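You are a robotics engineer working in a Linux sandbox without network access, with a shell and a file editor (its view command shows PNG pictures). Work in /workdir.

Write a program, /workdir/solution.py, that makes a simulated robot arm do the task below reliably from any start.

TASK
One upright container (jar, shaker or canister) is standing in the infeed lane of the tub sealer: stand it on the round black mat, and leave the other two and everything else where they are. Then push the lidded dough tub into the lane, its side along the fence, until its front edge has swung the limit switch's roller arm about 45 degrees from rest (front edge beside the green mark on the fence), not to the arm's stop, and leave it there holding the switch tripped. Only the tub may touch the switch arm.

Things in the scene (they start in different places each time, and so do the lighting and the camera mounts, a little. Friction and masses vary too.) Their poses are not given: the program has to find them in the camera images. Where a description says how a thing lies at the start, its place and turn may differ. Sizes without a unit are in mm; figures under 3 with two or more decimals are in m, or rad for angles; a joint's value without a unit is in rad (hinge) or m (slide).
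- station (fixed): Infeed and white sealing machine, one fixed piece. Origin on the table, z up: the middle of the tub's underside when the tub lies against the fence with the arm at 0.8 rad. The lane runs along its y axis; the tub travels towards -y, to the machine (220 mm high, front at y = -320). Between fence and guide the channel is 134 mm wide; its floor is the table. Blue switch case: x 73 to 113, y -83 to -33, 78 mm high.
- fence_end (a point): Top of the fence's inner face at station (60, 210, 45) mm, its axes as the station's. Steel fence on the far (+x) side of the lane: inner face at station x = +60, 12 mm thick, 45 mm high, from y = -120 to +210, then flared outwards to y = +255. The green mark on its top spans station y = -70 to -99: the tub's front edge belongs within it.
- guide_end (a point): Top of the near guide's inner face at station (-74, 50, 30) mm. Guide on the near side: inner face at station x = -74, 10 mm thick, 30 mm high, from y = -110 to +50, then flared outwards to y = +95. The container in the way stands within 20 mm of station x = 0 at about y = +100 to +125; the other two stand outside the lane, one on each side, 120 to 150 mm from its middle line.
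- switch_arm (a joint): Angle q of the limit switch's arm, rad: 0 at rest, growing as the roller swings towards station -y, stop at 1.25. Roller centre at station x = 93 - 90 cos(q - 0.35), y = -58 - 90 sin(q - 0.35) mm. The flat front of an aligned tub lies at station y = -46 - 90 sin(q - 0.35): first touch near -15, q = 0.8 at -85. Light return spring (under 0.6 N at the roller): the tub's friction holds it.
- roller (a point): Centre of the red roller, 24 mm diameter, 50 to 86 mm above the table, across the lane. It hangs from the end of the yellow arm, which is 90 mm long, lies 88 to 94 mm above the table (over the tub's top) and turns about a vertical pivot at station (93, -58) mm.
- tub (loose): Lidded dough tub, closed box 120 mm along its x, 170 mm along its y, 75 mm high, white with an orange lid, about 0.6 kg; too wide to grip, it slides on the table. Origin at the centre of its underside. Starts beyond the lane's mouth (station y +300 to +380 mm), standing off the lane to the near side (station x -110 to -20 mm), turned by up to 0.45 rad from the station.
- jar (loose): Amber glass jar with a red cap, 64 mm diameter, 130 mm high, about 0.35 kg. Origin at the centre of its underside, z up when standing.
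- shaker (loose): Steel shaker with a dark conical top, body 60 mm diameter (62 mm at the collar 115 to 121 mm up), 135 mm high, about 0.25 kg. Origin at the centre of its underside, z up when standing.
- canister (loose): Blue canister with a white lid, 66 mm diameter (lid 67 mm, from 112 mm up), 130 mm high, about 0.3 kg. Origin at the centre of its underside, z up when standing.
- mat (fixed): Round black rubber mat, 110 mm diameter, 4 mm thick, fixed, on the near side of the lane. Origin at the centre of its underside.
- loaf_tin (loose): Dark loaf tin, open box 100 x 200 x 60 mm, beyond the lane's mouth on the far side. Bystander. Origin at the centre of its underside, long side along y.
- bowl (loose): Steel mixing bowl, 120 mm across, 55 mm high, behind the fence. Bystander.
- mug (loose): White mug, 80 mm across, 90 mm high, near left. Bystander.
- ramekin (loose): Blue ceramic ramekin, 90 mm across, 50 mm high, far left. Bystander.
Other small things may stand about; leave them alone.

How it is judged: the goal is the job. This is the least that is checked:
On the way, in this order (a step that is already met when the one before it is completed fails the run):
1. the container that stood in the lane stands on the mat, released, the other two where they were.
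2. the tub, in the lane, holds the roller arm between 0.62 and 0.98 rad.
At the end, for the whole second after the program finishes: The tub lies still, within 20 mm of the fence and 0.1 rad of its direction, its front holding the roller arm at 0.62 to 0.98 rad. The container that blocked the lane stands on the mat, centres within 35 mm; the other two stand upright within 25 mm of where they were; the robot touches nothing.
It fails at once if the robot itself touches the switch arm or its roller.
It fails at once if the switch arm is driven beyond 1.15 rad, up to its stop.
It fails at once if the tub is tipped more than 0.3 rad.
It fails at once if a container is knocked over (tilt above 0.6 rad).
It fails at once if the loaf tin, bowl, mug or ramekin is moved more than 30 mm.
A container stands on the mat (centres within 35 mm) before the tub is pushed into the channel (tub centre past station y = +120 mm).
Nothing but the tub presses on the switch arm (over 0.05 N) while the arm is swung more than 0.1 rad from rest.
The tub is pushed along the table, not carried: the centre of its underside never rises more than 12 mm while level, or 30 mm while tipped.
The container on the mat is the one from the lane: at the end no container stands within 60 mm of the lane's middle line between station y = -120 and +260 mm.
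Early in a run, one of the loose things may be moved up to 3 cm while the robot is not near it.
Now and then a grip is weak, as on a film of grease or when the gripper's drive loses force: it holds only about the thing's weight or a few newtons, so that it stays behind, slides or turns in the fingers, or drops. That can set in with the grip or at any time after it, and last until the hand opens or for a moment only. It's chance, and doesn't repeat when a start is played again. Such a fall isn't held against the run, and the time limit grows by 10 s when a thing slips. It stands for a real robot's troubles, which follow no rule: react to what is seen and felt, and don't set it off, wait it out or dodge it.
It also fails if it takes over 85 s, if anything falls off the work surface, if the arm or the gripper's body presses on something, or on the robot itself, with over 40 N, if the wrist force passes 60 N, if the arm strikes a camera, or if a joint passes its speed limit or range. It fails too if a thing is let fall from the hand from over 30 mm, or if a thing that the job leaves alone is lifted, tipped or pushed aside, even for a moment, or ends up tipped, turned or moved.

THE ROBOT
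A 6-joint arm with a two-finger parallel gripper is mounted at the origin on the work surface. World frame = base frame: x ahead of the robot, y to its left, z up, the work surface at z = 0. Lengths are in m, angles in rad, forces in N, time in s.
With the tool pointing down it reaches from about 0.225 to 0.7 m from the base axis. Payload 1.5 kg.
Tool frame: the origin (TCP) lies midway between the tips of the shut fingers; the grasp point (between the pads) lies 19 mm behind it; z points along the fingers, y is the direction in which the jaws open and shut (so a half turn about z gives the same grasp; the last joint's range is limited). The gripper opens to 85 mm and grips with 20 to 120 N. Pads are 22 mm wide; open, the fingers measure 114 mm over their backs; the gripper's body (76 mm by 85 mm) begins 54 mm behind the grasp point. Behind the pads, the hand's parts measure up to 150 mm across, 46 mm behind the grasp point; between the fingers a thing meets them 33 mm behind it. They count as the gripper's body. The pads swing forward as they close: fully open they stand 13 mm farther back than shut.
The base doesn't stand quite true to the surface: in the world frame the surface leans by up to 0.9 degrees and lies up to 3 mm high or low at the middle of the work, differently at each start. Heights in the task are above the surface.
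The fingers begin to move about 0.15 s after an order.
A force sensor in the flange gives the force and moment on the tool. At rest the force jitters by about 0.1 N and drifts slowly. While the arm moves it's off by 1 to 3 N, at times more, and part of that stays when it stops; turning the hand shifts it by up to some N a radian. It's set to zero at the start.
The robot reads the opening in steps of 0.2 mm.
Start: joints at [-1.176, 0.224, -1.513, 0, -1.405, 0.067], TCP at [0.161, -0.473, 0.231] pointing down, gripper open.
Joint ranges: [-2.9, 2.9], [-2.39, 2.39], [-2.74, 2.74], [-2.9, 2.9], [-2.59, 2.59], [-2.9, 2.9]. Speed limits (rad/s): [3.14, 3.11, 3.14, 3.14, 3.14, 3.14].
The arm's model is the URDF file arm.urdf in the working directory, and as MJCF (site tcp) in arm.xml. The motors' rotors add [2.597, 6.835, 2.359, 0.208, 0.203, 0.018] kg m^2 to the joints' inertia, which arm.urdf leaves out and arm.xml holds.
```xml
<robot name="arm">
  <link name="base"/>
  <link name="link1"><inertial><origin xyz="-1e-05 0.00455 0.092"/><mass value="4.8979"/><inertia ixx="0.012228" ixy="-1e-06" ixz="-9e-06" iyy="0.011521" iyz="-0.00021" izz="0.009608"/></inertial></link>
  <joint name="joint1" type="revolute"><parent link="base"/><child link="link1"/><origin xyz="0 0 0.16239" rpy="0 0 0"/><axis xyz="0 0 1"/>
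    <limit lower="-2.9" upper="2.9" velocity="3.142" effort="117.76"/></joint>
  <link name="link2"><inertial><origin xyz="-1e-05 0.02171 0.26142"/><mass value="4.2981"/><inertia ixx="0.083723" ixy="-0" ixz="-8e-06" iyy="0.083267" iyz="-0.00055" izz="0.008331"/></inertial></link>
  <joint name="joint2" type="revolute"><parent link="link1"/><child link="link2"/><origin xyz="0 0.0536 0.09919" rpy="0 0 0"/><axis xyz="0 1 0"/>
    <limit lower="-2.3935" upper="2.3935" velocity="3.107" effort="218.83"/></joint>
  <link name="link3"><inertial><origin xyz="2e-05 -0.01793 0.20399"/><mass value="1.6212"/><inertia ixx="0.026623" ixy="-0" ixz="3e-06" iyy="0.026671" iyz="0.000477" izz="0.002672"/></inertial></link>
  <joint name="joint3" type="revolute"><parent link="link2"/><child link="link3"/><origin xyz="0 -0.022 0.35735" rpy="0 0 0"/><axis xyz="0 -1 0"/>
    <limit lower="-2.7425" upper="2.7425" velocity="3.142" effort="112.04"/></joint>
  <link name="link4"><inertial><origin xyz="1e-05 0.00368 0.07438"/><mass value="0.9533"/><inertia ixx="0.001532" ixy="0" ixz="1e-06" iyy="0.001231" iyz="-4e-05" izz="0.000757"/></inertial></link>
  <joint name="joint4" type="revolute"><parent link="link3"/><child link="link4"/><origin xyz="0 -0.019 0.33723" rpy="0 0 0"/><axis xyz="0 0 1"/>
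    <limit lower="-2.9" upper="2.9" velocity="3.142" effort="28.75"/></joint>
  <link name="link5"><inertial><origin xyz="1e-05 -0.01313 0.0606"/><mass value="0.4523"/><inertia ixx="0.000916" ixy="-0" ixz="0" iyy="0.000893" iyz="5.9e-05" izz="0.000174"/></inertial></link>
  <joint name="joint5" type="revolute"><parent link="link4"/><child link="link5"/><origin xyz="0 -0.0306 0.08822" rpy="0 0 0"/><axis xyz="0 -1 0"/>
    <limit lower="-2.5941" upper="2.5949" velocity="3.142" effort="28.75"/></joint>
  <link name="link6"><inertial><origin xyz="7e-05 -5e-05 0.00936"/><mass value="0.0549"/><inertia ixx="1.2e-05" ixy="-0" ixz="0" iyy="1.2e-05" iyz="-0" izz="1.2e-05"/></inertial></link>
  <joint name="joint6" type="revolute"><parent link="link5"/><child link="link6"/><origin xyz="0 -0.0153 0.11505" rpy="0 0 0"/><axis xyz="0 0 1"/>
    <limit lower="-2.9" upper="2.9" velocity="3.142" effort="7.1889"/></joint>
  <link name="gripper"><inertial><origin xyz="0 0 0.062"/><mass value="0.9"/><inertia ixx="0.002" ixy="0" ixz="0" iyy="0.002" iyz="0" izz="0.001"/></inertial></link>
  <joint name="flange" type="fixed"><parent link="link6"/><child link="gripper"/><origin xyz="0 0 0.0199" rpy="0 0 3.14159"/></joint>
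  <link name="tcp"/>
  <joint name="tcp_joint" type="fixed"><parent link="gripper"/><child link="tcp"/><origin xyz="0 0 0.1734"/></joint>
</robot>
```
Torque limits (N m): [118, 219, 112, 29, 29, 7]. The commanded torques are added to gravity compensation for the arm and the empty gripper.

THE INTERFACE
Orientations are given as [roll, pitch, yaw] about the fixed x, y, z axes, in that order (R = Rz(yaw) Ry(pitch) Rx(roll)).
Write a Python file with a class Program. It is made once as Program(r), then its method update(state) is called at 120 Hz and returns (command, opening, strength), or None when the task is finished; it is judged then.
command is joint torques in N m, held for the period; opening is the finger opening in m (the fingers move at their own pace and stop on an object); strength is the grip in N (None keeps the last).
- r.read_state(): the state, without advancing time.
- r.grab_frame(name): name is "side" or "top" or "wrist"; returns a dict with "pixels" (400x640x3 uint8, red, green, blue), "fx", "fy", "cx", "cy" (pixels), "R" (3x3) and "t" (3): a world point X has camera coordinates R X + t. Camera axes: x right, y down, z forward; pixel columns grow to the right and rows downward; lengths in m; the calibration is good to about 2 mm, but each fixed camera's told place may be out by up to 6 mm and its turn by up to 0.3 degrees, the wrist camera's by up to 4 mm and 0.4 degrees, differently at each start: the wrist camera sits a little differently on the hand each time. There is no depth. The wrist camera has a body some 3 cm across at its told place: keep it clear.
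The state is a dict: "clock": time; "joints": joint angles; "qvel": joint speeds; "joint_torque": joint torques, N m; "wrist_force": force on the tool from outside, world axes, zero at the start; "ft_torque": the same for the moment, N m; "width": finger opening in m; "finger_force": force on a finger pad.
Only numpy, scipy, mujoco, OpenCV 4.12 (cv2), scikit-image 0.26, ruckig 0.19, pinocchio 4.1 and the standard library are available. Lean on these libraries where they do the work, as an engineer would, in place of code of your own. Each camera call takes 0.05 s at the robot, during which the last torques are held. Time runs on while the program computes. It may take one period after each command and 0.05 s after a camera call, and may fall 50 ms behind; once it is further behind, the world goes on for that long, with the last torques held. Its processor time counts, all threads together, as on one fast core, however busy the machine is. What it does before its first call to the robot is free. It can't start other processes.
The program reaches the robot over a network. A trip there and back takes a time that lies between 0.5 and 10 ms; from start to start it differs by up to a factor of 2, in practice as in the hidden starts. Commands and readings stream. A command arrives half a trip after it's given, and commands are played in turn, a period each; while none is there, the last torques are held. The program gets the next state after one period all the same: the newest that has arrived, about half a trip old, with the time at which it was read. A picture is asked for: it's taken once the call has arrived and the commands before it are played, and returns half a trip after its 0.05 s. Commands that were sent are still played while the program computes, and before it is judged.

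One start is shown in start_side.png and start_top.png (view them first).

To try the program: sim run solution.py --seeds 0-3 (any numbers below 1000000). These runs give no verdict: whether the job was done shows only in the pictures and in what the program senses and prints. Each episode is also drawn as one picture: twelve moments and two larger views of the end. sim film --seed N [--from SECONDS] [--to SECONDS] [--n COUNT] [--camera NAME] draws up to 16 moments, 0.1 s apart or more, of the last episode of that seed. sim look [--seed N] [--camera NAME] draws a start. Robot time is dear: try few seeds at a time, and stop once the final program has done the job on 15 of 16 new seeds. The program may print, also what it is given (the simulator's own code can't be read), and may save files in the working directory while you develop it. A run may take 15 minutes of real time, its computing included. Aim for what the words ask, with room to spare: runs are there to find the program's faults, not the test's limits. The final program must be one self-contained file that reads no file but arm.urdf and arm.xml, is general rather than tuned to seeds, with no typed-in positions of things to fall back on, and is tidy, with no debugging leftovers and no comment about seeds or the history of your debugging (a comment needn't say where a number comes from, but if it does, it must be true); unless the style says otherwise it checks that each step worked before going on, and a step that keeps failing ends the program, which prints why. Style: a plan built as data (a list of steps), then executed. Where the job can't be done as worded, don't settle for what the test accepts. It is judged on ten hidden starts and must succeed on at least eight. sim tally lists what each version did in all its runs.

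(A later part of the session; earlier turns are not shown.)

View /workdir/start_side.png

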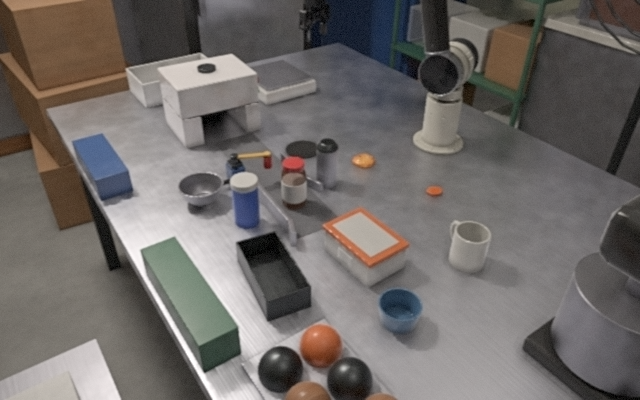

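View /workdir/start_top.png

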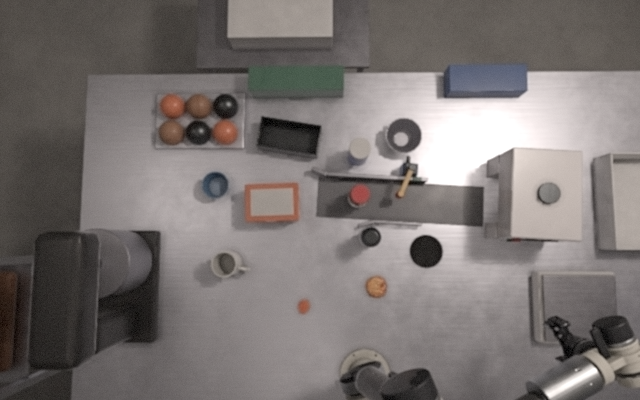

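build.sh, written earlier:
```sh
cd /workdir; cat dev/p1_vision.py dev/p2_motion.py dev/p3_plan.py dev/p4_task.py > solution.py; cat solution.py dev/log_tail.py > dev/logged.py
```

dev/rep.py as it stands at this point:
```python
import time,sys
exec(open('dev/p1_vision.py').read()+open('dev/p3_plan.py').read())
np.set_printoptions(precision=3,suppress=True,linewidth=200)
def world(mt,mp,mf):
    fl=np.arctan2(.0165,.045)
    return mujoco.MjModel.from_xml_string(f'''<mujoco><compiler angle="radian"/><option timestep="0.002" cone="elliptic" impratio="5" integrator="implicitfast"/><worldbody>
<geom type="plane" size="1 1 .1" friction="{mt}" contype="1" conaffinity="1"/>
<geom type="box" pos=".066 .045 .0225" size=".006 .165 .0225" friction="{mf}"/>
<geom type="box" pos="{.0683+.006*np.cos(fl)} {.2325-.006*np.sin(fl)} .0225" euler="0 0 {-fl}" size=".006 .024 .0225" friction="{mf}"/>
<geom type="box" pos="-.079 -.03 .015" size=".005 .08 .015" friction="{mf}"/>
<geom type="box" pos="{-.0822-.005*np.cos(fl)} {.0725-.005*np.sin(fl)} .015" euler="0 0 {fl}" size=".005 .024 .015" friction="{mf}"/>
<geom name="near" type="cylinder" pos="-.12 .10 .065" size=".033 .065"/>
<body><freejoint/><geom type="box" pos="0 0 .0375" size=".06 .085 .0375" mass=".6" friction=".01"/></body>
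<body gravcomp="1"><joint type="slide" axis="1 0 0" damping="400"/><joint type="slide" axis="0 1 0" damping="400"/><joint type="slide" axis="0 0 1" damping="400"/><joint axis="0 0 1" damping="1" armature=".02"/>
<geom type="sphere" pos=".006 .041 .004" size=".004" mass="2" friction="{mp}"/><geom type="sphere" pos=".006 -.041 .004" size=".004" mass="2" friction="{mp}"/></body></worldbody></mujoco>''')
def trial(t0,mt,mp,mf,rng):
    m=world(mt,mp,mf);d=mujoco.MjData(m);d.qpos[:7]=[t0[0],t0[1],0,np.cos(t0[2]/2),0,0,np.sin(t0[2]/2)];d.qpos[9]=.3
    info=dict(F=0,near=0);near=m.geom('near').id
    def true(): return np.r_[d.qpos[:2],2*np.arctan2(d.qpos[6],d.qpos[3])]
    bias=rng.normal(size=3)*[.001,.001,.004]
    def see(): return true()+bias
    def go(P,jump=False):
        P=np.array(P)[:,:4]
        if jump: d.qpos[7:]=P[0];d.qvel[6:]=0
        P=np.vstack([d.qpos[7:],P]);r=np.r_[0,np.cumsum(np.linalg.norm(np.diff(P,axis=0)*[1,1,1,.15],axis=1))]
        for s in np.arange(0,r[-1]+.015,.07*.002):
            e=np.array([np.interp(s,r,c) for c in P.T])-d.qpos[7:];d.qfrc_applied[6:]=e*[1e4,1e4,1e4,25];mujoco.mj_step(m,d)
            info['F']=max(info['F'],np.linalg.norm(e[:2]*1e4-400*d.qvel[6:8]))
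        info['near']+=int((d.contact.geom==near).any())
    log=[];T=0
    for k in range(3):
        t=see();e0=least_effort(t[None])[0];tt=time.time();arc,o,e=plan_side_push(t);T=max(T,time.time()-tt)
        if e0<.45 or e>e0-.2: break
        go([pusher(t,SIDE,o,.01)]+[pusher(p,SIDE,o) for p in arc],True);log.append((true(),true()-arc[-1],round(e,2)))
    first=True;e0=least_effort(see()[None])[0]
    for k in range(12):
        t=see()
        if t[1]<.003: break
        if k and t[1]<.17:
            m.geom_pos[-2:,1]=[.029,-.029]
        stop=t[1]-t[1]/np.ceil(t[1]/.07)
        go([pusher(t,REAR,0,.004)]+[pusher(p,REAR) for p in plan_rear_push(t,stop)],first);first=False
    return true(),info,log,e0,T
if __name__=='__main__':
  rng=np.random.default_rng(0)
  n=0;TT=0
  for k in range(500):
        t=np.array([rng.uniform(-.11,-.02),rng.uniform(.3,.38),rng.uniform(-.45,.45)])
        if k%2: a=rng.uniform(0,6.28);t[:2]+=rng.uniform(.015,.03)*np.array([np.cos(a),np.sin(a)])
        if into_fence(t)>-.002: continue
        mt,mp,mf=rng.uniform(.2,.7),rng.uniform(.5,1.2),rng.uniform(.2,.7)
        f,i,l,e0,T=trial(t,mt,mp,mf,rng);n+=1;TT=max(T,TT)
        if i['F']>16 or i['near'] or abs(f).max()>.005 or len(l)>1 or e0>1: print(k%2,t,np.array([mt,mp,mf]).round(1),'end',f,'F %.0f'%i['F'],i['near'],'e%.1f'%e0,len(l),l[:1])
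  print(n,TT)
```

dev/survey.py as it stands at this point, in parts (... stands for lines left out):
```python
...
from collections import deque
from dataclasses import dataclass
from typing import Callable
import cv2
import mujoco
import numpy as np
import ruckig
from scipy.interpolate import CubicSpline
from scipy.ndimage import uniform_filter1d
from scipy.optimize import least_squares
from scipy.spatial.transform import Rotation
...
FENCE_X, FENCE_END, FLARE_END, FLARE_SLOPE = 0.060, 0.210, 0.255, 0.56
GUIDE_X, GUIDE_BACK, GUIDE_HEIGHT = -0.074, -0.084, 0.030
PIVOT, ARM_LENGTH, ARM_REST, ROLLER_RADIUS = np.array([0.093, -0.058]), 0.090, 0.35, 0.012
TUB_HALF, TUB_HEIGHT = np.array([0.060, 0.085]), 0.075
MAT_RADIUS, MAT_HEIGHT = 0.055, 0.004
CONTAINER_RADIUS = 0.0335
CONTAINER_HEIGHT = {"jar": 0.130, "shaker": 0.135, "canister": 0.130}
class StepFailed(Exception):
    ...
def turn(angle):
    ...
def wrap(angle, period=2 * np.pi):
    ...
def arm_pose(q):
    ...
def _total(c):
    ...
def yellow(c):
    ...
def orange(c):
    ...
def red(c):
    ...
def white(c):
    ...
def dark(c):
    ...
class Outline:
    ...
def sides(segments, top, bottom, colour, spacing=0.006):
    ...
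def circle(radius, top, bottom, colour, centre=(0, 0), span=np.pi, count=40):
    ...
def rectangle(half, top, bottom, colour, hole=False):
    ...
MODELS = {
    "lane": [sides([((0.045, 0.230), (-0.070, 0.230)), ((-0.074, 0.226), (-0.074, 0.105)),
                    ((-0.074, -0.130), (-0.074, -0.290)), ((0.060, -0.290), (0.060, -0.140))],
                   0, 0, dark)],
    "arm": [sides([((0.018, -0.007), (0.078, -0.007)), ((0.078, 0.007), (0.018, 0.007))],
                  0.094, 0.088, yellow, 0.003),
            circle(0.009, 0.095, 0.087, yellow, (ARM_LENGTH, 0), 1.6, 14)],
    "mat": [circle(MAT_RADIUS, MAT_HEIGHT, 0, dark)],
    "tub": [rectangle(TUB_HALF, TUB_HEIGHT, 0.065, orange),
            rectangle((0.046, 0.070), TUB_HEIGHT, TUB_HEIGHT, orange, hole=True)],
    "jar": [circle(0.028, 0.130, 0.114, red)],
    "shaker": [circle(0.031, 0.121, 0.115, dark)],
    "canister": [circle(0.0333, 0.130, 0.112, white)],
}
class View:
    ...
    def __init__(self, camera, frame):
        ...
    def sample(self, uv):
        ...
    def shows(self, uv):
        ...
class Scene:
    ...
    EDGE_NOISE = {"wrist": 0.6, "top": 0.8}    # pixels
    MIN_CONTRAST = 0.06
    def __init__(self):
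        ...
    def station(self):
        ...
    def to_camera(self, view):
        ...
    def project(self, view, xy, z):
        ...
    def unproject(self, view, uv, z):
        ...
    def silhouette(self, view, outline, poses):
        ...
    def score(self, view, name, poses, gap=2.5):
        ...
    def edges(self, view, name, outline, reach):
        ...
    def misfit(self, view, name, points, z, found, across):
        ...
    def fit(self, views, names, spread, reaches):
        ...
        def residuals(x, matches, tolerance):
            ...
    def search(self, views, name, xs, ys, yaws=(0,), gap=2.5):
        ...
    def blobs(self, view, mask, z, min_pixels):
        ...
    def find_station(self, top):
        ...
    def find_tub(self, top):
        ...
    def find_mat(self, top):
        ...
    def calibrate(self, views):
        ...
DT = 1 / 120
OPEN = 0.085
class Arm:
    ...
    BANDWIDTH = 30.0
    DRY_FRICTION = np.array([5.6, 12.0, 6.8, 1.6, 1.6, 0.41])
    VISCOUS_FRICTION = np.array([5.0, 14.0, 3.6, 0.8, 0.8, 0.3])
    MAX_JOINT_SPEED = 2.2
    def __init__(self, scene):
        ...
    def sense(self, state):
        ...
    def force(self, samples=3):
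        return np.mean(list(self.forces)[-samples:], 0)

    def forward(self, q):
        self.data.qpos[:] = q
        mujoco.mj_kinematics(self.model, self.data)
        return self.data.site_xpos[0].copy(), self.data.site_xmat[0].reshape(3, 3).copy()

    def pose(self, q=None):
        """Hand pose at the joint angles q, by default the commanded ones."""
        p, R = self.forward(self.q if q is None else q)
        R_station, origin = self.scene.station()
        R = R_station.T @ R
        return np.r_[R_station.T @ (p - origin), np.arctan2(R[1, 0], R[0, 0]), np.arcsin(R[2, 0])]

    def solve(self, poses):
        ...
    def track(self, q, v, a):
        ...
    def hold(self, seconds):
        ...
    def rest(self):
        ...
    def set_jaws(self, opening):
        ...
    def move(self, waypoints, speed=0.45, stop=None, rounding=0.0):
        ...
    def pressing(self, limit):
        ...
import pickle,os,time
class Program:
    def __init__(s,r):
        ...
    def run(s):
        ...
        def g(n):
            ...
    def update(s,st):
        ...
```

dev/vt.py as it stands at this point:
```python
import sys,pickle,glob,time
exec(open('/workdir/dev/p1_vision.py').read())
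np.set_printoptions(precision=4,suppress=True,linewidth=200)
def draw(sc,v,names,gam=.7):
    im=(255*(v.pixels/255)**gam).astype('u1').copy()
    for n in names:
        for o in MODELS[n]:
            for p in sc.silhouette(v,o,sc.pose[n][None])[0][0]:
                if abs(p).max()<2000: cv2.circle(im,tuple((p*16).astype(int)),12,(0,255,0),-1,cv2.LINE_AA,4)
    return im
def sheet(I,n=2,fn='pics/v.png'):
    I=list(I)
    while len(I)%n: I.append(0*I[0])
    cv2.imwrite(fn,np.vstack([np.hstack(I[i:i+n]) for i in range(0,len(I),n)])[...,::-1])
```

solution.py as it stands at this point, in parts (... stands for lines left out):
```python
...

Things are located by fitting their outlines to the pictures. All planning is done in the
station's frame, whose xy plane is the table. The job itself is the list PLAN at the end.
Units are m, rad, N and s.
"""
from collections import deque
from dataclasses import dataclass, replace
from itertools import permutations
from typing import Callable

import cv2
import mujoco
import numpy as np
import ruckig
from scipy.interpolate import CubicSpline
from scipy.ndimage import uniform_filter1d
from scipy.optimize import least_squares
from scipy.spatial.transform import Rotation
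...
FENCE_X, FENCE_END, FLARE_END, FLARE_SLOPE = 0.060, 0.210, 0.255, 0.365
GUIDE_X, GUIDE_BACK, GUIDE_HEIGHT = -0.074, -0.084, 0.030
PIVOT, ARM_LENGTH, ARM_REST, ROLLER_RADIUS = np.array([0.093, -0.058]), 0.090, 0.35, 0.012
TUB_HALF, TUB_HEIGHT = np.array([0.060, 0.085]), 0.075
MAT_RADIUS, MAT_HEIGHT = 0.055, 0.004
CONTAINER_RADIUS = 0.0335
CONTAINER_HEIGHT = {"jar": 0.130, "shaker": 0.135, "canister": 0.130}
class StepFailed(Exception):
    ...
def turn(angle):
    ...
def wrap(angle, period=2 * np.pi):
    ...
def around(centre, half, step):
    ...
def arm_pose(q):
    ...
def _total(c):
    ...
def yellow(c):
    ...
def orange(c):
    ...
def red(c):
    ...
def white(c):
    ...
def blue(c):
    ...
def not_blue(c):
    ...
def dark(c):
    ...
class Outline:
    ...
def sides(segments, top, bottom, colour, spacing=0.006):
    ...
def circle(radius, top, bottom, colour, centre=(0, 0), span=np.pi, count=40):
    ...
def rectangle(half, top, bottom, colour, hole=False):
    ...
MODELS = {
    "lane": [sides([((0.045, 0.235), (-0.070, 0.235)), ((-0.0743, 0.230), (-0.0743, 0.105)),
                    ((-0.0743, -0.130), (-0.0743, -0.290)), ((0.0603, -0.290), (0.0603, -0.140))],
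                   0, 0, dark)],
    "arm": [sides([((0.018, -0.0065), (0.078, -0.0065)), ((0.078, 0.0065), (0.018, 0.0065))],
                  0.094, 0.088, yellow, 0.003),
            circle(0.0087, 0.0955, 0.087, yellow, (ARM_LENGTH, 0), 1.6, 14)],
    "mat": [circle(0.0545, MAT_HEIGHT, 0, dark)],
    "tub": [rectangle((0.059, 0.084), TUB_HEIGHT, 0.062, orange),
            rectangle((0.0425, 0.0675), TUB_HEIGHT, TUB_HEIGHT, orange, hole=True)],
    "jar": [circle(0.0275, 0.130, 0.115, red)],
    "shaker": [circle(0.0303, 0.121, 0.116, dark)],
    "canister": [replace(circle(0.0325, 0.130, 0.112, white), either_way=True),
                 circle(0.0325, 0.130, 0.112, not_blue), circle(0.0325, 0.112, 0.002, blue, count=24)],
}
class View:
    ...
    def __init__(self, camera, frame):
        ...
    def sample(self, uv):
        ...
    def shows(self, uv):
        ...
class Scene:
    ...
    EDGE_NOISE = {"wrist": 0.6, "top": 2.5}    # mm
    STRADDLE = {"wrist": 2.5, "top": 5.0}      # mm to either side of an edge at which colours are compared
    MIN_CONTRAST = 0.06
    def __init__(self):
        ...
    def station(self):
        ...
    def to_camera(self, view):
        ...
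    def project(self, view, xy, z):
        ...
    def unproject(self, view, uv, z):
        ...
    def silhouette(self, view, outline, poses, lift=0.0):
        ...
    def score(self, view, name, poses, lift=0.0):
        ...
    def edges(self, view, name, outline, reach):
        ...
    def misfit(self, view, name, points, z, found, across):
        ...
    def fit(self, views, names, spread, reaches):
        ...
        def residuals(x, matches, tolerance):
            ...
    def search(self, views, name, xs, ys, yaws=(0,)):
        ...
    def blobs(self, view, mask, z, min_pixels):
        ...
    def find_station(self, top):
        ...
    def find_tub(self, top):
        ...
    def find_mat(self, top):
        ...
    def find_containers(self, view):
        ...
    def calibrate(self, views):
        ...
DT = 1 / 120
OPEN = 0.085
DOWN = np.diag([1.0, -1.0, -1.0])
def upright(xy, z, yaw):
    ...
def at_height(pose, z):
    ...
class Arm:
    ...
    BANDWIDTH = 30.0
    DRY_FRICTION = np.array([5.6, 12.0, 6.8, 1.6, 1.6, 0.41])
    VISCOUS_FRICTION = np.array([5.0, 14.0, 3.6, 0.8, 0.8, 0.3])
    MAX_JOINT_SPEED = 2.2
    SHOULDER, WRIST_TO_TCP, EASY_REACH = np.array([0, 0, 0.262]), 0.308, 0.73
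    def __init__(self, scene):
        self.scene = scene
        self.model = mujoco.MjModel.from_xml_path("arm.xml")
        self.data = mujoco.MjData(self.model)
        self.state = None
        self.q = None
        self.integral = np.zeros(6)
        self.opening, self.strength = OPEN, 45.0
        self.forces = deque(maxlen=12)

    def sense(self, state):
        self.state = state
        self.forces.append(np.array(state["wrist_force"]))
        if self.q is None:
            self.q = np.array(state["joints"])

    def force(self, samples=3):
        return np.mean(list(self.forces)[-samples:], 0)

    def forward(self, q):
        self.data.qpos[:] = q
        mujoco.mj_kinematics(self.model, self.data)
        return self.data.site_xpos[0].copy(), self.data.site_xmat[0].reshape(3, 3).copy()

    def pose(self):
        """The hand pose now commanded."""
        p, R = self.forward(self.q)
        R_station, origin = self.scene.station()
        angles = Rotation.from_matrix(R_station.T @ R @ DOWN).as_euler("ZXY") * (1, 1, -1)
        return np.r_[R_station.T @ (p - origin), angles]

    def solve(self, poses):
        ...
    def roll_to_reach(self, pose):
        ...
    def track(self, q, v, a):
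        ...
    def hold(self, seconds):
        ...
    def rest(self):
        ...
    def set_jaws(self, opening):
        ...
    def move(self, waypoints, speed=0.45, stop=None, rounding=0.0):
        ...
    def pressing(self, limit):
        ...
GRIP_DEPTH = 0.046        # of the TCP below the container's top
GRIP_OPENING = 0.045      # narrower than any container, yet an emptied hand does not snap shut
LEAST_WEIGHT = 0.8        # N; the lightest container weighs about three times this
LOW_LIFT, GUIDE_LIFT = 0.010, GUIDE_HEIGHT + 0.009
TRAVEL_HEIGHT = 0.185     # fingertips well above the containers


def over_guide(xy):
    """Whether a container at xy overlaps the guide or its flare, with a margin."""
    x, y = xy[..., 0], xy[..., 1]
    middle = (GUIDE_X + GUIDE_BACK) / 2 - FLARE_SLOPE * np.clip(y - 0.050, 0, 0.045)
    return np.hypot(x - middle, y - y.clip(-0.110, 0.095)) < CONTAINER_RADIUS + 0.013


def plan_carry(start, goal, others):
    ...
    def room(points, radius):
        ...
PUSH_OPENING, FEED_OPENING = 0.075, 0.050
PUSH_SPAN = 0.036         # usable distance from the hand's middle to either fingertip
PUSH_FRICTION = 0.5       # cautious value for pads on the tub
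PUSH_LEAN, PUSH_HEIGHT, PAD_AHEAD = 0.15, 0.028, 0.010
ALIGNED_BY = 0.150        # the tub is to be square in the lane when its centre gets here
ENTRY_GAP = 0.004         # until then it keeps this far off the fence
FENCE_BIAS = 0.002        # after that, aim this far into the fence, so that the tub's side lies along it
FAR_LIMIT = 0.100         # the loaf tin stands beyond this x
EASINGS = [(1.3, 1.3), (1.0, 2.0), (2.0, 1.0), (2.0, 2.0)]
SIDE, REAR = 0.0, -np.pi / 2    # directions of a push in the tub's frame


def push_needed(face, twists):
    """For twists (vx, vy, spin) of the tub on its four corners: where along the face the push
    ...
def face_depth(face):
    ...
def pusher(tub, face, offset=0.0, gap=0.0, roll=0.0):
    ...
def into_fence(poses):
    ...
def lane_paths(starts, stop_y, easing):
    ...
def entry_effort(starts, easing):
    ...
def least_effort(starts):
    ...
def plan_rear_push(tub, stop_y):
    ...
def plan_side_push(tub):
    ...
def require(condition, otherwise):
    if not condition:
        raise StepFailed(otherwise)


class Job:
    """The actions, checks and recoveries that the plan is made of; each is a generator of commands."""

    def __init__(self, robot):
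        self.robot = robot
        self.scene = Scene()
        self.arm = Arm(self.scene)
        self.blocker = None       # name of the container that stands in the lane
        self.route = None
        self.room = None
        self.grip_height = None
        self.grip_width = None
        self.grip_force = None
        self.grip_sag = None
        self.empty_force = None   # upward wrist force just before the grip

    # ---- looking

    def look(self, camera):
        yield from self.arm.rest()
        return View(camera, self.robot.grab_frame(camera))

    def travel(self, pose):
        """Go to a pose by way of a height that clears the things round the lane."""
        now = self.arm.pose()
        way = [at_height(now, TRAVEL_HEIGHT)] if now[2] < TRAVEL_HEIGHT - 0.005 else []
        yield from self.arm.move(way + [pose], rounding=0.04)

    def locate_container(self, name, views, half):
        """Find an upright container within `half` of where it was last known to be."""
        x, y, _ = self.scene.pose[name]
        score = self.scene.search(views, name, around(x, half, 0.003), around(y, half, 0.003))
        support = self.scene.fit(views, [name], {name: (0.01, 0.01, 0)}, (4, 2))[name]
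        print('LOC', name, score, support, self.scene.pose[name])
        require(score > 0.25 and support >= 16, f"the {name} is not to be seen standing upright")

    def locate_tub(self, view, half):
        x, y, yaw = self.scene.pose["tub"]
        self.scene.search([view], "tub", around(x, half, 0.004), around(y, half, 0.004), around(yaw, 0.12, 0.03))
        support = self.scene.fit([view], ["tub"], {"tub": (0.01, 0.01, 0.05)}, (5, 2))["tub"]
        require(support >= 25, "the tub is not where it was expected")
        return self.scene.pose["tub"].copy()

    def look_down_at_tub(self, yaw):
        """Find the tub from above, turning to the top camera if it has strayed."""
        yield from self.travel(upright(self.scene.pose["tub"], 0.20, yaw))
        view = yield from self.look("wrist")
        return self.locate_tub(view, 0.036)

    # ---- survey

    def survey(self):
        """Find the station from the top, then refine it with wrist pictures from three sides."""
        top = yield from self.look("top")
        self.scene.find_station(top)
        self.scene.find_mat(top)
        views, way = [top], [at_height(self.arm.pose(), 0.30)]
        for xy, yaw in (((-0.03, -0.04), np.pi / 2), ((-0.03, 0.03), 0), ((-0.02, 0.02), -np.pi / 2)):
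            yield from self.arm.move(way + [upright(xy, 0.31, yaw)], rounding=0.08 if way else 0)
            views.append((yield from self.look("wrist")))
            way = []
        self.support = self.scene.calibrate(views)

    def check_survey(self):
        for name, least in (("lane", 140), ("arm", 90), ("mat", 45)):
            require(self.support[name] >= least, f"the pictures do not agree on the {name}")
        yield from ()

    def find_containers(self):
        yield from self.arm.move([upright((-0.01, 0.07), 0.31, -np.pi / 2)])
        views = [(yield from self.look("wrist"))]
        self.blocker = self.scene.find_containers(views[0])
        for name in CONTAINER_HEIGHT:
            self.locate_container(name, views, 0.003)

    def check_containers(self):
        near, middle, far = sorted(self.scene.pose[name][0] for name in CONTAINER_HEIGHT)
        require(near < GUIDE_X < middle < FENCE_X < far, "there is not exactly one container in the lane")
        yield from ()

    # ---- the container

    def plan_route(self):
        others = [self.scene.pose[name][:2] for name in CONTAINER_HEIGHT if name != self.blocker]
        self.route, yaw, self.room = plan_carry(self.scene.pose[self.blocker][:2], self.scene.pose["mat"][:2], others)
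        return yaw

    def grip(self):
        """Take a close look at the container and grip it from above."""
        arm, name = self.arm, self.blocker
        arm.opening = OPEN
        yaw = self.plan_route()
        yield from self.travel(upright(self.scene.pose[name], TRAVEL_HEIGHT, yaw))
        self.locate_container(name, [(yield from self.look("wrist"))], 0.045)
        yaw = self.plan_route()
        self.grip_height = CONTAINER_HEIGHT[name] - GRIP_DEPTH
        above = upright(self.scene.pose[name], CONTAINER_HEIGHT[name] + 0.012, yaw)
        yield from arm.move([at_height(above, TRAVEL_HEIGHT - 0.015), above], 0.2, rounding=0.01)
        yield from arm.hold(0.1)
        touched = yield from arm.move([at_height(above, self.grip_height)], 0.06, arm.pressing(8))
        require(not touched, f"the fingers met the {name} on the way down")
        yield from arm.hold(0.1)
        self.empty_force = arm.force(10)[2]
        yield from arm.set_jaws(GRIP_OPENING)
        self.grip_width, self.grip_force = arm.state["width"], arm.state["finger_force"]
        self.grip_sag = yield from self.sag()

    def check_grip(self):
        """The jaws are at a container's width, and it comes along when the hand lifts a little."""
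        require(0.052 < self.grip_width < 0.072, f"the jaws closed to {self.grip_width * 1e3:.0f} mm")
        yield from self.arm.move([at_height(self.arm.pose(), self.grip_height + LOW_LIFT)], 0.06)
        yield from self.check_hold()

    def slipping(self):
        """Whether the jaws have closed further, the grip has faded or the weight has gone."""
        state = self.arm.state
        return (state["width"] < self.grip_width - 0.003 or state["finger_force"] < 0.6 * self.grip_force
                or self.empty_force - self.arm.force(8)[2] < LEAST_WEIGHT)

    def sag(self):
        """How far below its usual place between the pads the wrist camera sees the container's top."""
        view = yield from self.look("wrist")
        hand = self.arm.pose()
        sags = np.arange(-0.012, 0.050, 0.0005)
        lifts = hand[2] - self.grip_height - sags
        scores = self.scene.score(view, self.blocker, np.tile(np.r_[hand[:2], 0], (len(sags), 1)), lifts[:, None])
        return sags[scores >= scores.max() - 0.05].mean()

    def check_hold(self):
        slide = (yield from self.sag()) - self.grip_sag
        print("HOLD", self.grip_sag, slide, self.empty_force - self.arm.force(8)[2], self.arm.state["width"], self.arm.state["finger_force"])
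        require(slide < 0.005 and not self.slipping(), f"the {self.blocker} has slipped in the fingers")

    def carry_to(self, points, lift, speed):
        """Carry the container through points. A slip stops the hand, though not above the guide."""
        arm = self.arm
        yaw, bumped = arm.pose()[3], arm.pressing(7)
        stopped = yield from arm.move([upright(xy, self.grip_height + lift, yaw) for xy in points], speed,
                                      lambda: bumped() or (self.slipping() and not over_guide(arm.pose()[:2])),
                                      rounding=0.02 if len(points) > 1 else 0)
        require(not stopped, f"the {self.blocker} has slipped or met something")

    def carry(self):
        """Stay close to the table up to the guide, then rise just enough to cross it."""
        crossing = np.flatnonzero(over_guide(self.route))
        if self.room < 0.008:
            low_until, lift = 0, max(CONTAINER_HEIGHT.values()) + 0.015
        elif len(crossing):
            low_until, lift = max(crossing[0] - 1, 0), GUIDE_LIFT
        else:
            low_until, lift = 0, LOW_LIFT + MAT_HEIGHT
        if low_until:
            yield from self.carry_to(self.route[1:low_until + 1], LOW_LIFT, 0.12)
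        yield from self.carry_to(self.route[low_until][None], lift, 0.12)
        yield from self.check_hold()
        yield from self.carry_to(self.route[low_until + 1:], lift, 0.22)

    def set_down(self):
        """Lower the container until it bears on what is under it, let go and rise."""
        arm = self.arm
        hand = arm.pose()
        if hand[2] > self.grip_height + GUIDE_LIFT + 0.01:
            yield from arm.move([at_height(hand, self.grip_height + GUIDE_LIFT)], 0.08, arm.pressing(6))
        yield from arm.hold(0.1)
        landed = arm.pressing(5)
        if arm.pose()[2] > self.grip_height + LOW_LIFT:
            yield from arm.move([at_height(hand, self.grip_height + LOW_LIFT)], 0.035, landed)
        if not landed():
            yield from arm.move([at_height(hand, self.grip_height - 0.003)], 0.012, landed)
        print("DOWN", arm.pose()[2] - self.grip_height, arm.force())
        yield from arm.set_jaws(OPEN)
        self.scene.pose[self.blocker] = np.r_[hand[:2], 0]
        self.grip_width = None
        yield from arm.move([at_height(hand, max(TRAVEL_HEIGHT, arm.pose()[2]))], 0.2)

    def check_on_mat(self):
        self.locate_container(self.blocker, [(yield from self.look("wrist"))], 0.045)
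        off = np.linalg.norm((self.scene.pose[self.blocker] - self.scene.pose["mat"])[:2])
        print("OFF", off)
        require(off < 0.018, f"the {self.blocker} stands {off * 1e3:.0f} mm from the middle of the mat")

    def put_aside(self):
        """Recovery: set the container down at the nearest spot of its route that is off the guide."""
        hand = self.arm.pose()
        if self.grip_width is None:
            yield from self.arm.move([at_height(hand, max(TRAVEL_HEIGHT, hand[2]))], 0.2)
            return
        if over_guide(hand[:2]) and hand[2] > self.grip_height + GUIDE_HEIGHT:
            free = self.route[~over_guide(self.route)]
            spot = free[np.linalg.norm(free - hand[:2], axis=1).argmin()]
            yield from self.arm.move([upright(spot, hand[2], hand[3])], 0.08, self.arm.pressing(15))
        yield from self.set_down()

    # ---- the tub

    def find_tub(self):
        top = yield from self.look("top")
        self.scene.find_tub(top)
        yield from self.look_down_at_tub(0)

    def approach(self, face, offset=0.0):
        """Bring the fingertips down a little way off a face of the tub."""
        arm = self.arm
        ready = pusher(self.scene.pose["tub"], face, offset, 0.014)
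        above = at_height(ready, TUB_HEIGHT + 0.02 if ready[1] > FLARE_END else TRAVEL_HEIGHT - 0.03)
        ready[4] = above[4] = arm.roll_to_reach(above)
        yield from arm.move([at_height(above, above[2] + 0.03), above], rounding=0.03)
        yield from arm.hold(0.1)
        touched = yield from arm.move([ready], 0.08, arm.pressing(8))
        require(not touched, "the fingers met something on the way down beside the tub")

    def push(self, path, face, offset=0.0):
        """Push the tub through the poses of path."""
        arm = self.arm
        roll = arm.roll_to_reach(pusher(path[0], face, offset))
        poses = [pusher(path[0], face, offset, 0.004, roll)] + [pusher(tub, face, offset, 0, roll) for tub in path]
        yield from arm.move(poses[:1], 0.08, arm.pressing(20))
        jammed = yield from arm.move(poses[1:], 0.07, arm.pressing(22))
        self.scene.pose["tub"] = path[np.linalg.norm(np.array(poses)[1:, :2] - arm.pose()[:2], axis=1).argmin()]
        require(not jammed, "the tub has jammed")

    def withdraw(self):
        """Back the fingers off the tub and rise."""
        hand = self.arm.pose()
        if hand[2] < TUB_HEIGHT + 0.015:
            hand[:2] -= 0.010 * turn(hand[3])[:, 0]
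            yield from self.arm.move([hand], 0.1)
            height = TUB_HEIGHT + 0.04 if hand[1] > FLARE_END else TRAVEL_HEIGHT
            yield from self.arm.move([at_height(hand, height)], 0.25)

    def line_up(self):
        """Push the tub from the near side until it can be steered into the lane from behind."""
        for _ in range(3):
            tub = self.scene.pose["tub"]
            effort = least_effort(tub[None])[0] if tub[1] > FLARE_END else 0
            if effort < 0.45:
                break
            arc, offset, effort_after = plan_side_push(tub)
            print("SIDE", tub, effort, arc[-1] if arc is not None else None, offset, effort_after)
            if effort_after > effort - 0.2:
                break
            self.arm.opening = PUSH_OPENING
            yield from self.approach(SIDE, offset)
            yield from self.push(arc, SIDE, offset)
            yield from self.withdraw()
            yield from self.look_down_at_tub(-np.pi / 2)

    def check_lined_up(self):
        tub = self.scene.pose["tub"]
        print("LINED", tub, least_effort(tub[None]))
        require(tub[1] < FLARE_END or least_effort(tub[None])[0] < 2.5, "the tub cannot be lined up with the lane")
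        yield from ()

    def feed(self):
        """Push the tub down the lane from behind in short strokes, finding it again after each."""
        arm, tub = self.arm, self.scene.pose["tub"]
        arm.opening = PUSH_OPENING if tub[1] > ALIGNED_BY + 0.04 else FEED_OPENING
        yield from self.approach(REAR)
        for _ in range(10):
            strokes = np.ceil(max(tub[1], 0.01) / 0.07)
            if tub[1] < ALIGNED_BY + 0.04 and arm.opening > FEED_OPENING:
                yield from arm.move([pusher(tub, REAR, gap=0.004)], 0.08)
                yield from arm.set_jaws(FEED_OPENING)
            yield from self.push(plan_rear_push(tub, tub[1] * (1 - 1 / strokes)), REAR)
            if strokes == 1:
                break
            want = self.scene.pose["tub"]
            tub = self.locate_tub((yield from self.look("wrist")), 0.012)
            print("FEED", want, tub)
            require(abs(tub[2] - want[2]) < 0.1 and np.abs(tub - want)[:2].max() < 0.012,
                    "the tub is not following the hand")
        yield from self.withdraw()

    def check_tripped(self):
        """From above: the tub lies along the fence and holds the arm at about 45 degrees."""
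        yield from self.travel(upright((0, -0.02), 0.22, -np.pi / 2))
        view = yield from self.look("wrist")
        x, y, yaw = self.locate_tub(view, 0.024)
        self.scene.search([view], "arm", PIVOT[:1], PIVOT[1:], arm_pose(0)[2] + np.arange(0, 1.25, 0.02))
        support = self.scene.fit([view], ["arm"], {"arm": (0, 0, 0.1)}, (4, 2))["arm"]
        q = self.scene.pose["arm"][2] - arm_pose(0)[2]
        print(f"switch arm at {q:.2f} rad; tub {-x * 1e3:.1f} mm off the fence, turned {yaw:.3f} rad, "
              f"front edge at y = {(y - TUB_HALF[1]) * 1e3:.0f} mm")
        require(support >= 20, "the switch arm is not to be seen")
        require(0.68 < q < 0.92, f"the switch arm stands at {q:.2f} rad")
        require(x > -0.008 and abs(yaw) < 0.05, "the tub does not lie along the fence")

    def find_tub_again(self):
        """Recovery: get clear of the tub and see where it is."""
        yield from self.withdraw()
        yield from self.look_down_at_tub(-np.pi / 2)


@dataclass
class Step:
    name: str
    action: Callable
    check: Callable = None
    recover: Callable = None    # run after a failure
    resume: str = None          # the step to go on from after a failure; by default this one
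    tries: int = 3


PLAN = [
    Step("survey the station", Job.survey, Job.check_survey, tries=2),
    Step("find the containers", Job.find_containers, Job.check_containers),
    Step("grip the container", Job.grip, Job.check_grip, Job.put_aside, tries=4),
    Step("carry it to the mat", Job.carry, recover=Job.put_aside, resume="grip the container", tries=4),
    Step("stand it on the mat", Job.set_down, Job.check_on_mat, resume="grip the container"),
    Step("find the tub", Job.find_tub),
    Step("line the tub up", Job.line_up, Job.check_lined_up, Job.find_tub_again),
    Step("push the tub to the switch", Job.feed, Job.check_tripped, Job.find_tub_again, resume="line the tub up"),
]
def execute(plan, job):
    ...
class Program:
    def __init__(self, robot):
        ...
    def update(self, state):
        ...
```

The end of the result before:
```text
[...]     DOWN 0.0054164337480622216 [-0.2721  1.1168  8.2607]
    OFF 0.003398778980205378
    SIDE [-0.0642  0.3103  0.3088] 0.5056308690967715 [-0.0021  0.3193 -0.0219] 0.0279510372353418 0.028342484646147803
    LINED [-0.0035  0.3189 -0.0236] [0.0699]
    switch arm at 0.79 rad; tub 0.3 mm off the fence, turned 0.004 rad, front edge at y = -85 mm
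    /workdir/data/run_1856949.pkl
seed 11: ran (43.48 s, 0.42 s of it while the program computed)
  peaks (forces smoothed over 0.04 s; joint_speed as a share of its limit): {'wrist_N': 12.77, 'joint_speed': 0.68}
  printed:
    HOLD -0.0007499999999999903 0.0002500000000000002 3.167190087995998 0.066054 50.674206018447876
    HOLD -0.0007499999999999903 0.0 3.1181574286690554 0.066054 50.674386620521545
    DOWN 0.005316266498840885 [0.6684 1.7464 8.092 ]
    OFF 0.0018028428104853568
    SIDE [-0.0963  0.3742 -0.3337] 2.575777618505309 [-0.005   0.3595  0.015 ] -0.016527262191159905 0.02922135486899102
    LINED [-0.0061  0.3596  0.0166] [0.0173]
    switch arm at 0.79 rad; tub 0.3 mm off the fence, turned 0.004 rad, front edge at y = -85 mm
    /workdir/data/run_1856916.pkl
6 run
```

```bash
cd /workdir; cat > dev/t8.py <<'E'
exec(open('dev/vt.py').read());exec(open('solution.py').read())
I=[];arm=Arm(None)
for fn in sorted(glob.glob('data/run*'))[-12:]:
  F,L,P=pickle.load(open(fn,'rb'));sc=Scene();sc.pose=P;arm.scene=sc
  tops=[f for f in F if f['name']=='top'];v=View('top',tops[-1])
  ys,xs=np.meshgrid(.8-np.arange(480)*.0015,.3-np.arange(440)*.0015)
  im=(255*(v.sample(sc.project(v,np.stack([xs,ys],-1),.075))/255)**.7).astype('u1')
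  for r in L[::12]:
    arm.q=r[7:13];p=arm.pose()
    if p[2]<.1 and p[1]>.2:
      for s in(-1,1):
        a=p[:2]+turn(p[3])@(-.01,s*.05);cv2.circle(im,(int((.8-a[1])/.0015),int((.3-a[0])/.0015)),14,(0,255,0),1)
  I.append(im)
sheet(I,4)
E
python dev/t8.py
```

View /workdir/pics/v.png

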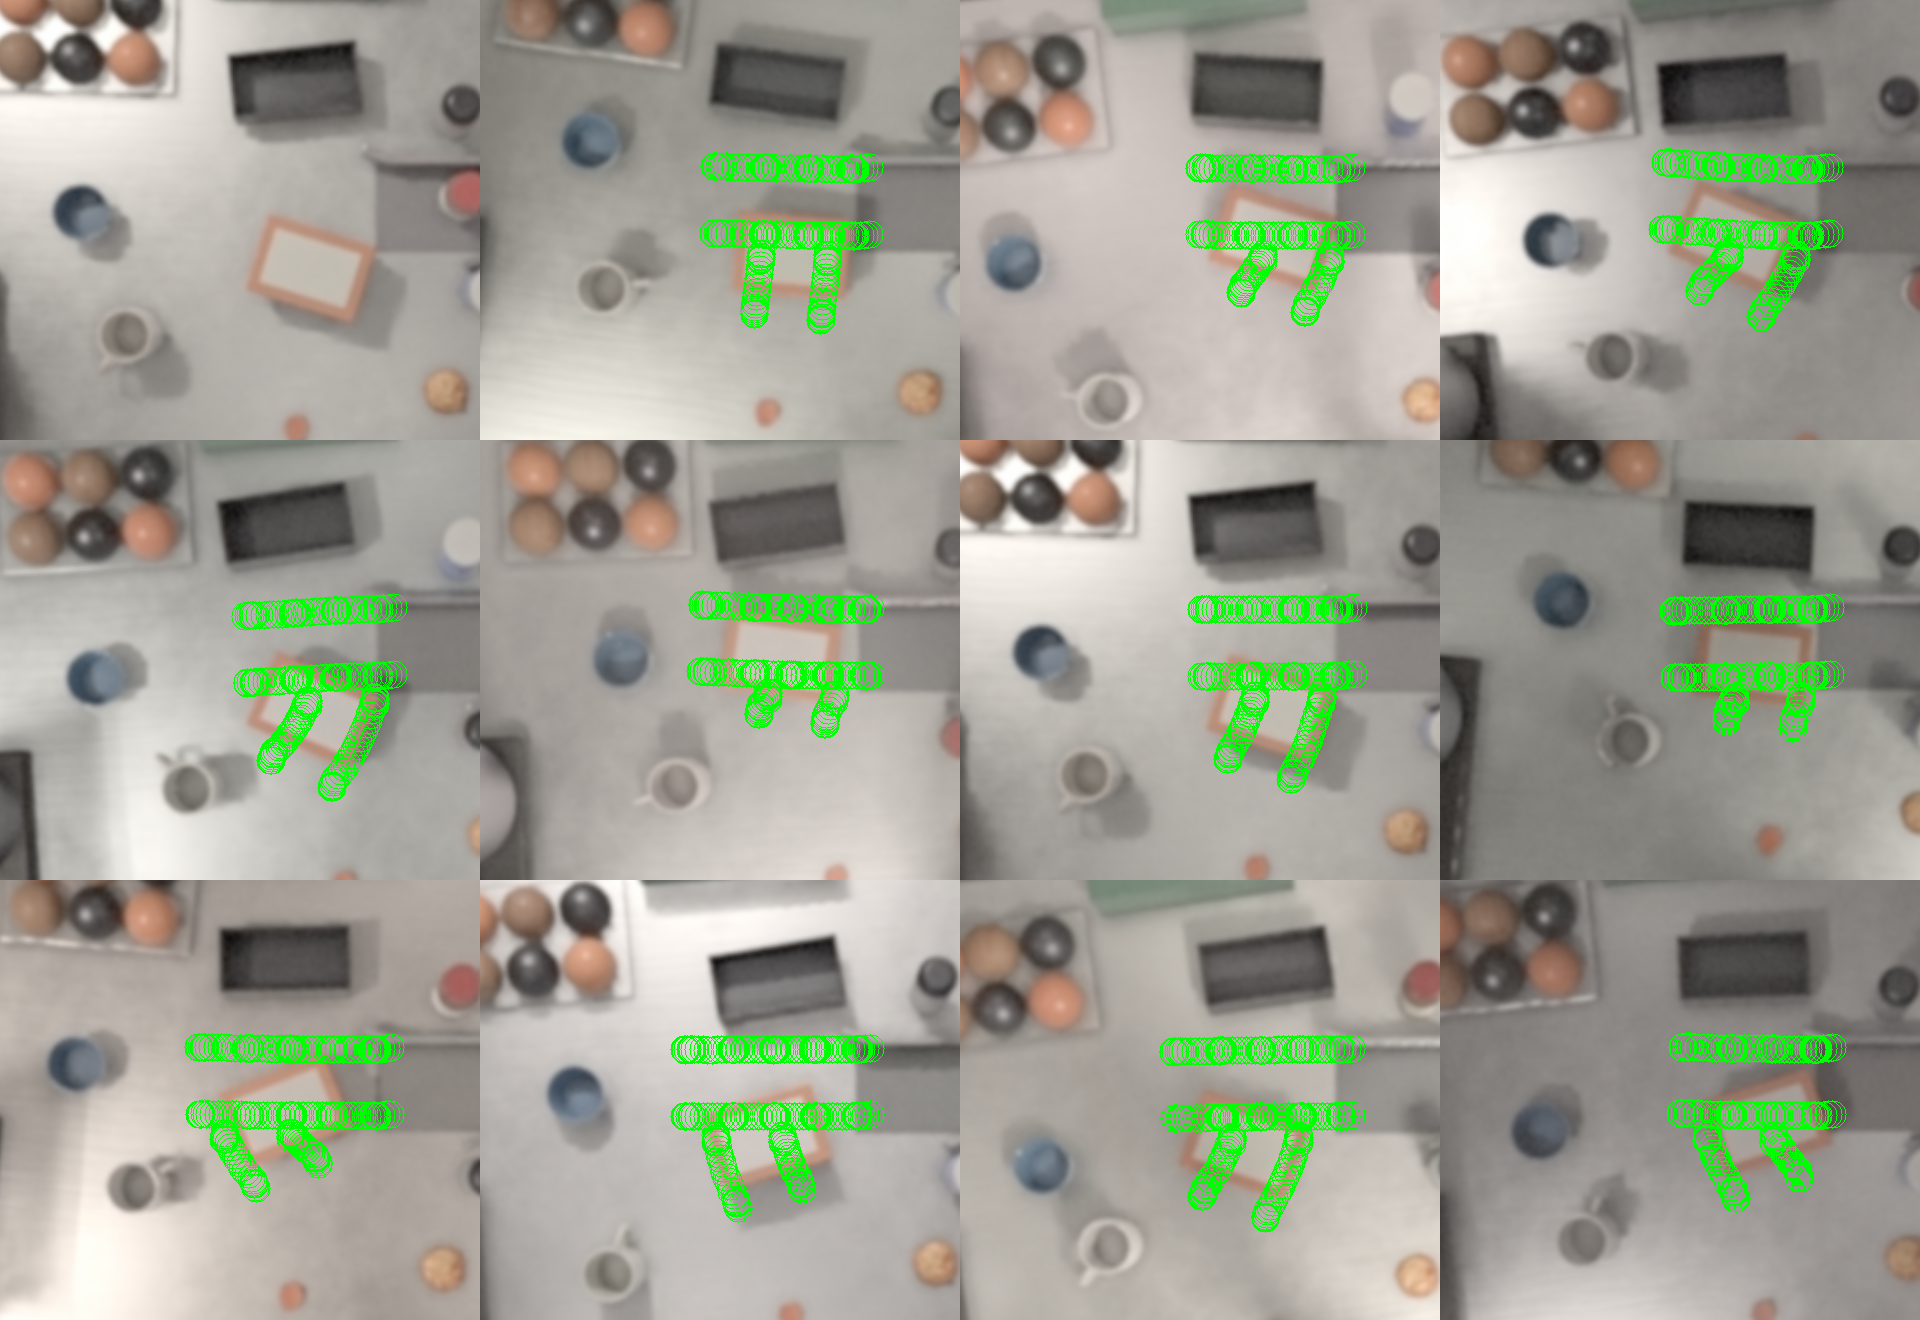

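```bash
cd /workdir; python - <<'E'
exec(open('dev/ed.py').read())
sub('dev/p3_plan.py',
('''def over_guide(xy):
    """Whether a container at xy overlaps the guide or its flare, with a margin."""''','''def over_guide(xy, margin=0.008):
    """Whether a container at xy comes within margin of overlapping the guide or its flare."""'''),
("CONTAINER_RADIUS + 0.013","CONTAINER_RADIUS + (GUIDE_X - GUIDE_BACK) / 2 + margin"),
("# the loaf tin stands beyond this x","# a side push keeps all of the tub this near the lane's middle line"),
)
sub('dev/p2_motion.py',('''    def pose(self):
        """The hand pose now commanded."""
        p, R = self.forward(self.q)''','''    def pose(self, q=None):
        """The hand pose at joint angles q, by default those now commanded."""
        p, R = self.forward(self.q if q is None else q)'''),
("            self.q = np.array(state[\"joints\"])","            self.q = self.home = np.array(state[\"joints\"])"),
("        self.q = None\n","        self.q = self.home = None\n"))
sub('dev/p4_task.py',
("not over_guide(arm.pose()[:2]))","not over_guide(arm.pose()[:2], -0.003))"),
("if over_guide(hand[:2]) and","if over_guide(hand[:2], 0.002) and"),
("            if effort < 0.45:\n","            if effort < 0.45 and tub[0] > -0.03:\n"),
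("if effort_after > effort - 0.2:","if effort_after > max(effort - 0.2, 0.4):"),
('''        top = yield from self.look("top")
        self.scene.find_tub(top)
''','''        """Find the tub in the top picture, taken with the arm out of the way, then from close by."""
        yield from self.travel(upright(self.scene.pose["mat"], TRAVEL_HEIGHT, self.arm.pose()[3]))
        self.scene.find_tub((yield from self.look("top")))
'''),
('"""Find the tub from above, turning to the top camera if it has strayed."""','"""Find the tub with the wrist camera from above its last known place."""'),
('''    def find_containers(self):
        yield from self.arm.move([upright((-0.01, 0.07), 0.31, -np.pi / 2)])
''','''    def go_home(self):
        """Recovery: get the arm out of the top camera's way."""
        yield from self.arm.move([at_height(self.arm.pose(self.arm.home), 0.30)])

    def find_containers(self):
        """Tell the three containers apart and place them; each try looks from a new point."""
        yield from self.arm.move([upright(next(self.viewpoints), 0.31, -np.pi / 2)])
'''),
("Job.check_survey, tries=2","Job.check_survey, Job.go_home"),
("        self.blocker = None ","        self.support = None       # edge points that bear out the survey, by thing\n        self.viewpoints = cycle([(-0.01, 0.07), (0.03, 0.11), (-0.05, 0.10)])\n        self.blocker = None "),
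("        touched = yield from arm.move([at_height(above, self.grip_height)]","        on_mat = np.linalg.norm(above[:2] - self.scene.pose[\"mat\"][:2]) < MAT_RADIUS + CONTAINER_RADIUS\n        touched = yield from arm.move([at_height(above, self.grip_height + MAT_HEIGHT * on_mat)]"),
)
sub('dev/p1_vision.py',("import permutations","import cycle, permutations"))
E
sh dev/build.sh
cat > dev/t9.py <<'E'
exec(open('dev/vt.py').read());exec(open('solution.py').read())
for fn in sorted(glob.glob('data/run*'))[-6:]:
  F,L,P=pickle.load(open(fn,'rb'));sc=Scene()
  for i in (4,5):
    sc.pose=dict(F[i+1]['pose']);v=View('wrist',F[i]);o=MODELS['jar'][0]
    p,z,f,a=sc.edges(v,'jar',o,3)
    if len(p)<20: continue
    low=z<o.top
    r=least_squares(lambda x:sc.misfit(v,'jar',p*(1+x[3])+x[:2],z+x[2]*low,f,a),np.zeros(4),loss='cauchy',x_scale=1e-3);print(i,r.x*[1e3,1e3,1e3,27.5],low.sum())
E
python dev/t9.py
cat > dev/inj_tail.py <<'E'

del PLAN[5:]
_L=Program
class Program(_L):
    fired=None
    def update(s,st):
        c=_L.update(s,st)
        if c is None: return c
        j=s.job
        if s.fired is None and j.grip_width and j.arm.opening<.05:
            p=j.arm.pose()
            if p[0]<TRIG_X and p[2]>j.grip_height+TRIG_Z: s.fired=st['clock'];s.w=j.grip_width;print('INJECT',st['clock'],p)
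        if s.fired and s.fired>0:
            if j.arm.opening>.08 or st['clock']>s.fired+DUR: s.fired=-1
            else: return c[0],max(s.w,.0625)+.002,c[2]
        return c
E
inj(){ (cat dev/logged.py; echo "TRIG_X,TRIG_Z,DUR=$2"; cat dev/inj_tail.py) > dev/inj$1.py; sim run dev/inj$1.py --seeds $1 | grep -v "LOC\|survey\|find the"; }
inj 4 "-.055,.03,99"; inj 6 "-.11,.03,99"
```

```text
4 [-0.2449 -0.6187  9.1475  0.4249] 17
5 [ 0.0539 -0.0765  1.241   0.0887] 15
4 [ 0.0119 -0.1773  1.2601  0.0124] 18
5 [ 0.0566 -0.0177  0.9083  0.0002] 13
4 [-0.0177  0.0039  0.0883  0.0016] 15
4 [-0.0579 -0.1544  1.019   0.1905] 18
5 [-0.0016 -0.0197  0.322  -0.0349] 16
4 [-0.0892 -0.0678  0.7499 -0.0848] 18
4 [-0.0259  0.1062 -0.7257 -0.0656] 17
5 [ 0.03   -0.0389  0.264   0.0619] 14
seed 4: ran (39.58 s, 0.23 s of it while the program computed)
  peaks (forces smoothed over 0.04 s; joint_speed as a share of its limit): {'wrist_N': 12.5, 'joint_speed': 0.68}
  printed:
    HOLD 0.0012500000000000115 0.0008333333333333339 2.9165889928645883 0.059994 48.97278590127826
    10.2 s: done: grip the container
    HOLD 0.0012500000000000115 0.0007500000000000007 2.867042417692718 0.059994 48.97979784873314
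    INJECT 12.4917 [-0.0556  0.0273  0.128  -0.6     0.     -0.    ]
    13.1 s: failed: carry it to the mat: the shaker has slipped or met something
    DOWN -0.0029960860788459664 [ 1.2615 -0.9211  0.5457]
    20.4 s: failed: grip the container: the jaws closed to 45 mm
    DOWN -0.0029997819062522746 [ 2.3667 -1.248   0.2891]
    25.7 s: failed: grip the container: the jaws closed to 45 mm
    DOWN -0.002999778783128848 [ 2.0885 -1.1043  0.1552]
    30.9 s: failed: grip the container: the jaws closed to 45 mm
    DOWN -0.0029997772391639616 [ 2.2022 -1.382   0.2597]
    36.0 s: failed: grip the container: the jaws closed to 45 mm
    DOWN -0.0029997815040347653 [ 2.4287 -1.1792  0.1227]
    giving up at 'grip the container': it has failed 4 times
    /workdir/data/run_1876890.pkl
seed 4 drawn, picture: /workdir/pics/film_29_4.png
1 run
seed 6: ran (24.19 s, 0.24 s of it while the program computed)
  peaks (forces smoothed over 0.04 s; joint_speed as a share of its limit): {'wrist_N': 23.85, 'joint_speed': 0.68}
  printed:
    HOLD -0.00049999999999999 0.0002500000000000002 3.1773379665058155 0.06585200000000001 50.64314246177673
    10.3 s: done: grip the container
    HOLD -0.00049999999999999 0.0002500000000000002 3.4981221178979753 0.06585200000000001 50.65077781677246
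    INJECT 12.85 [-0.1105 -0.0173  0.123  -0.6    -0.     -0.    ]
    13.1 s: failed: carry it to the mat: the canister has slipped or met something
    DOWN 0.03447639521235067 [-4.7351  0.7026 23.9546]
    HOLD -0.0007499999999999903 -0.0005000000000000002 3.3530726435266187 0.066054 50.66065728664398
    18.8 s: done: grip the container
    HOLD -0.0007499999999999903 -0.0005000000000000002 3.332543462837684 0.066054 50.659528970718384
    20.2 s: done: carry it to the mat
    DOWN 0.004217286712046131 [-3.8597  1.9683  8.9318]
    OFF 0.0013255343190674885
    22.7 s: done: stand it on the mat
    /workdir/data/run_1879789.pkl
seed 6 drawn, picture: /workdir/pics/film_30_6.png
1 run
```

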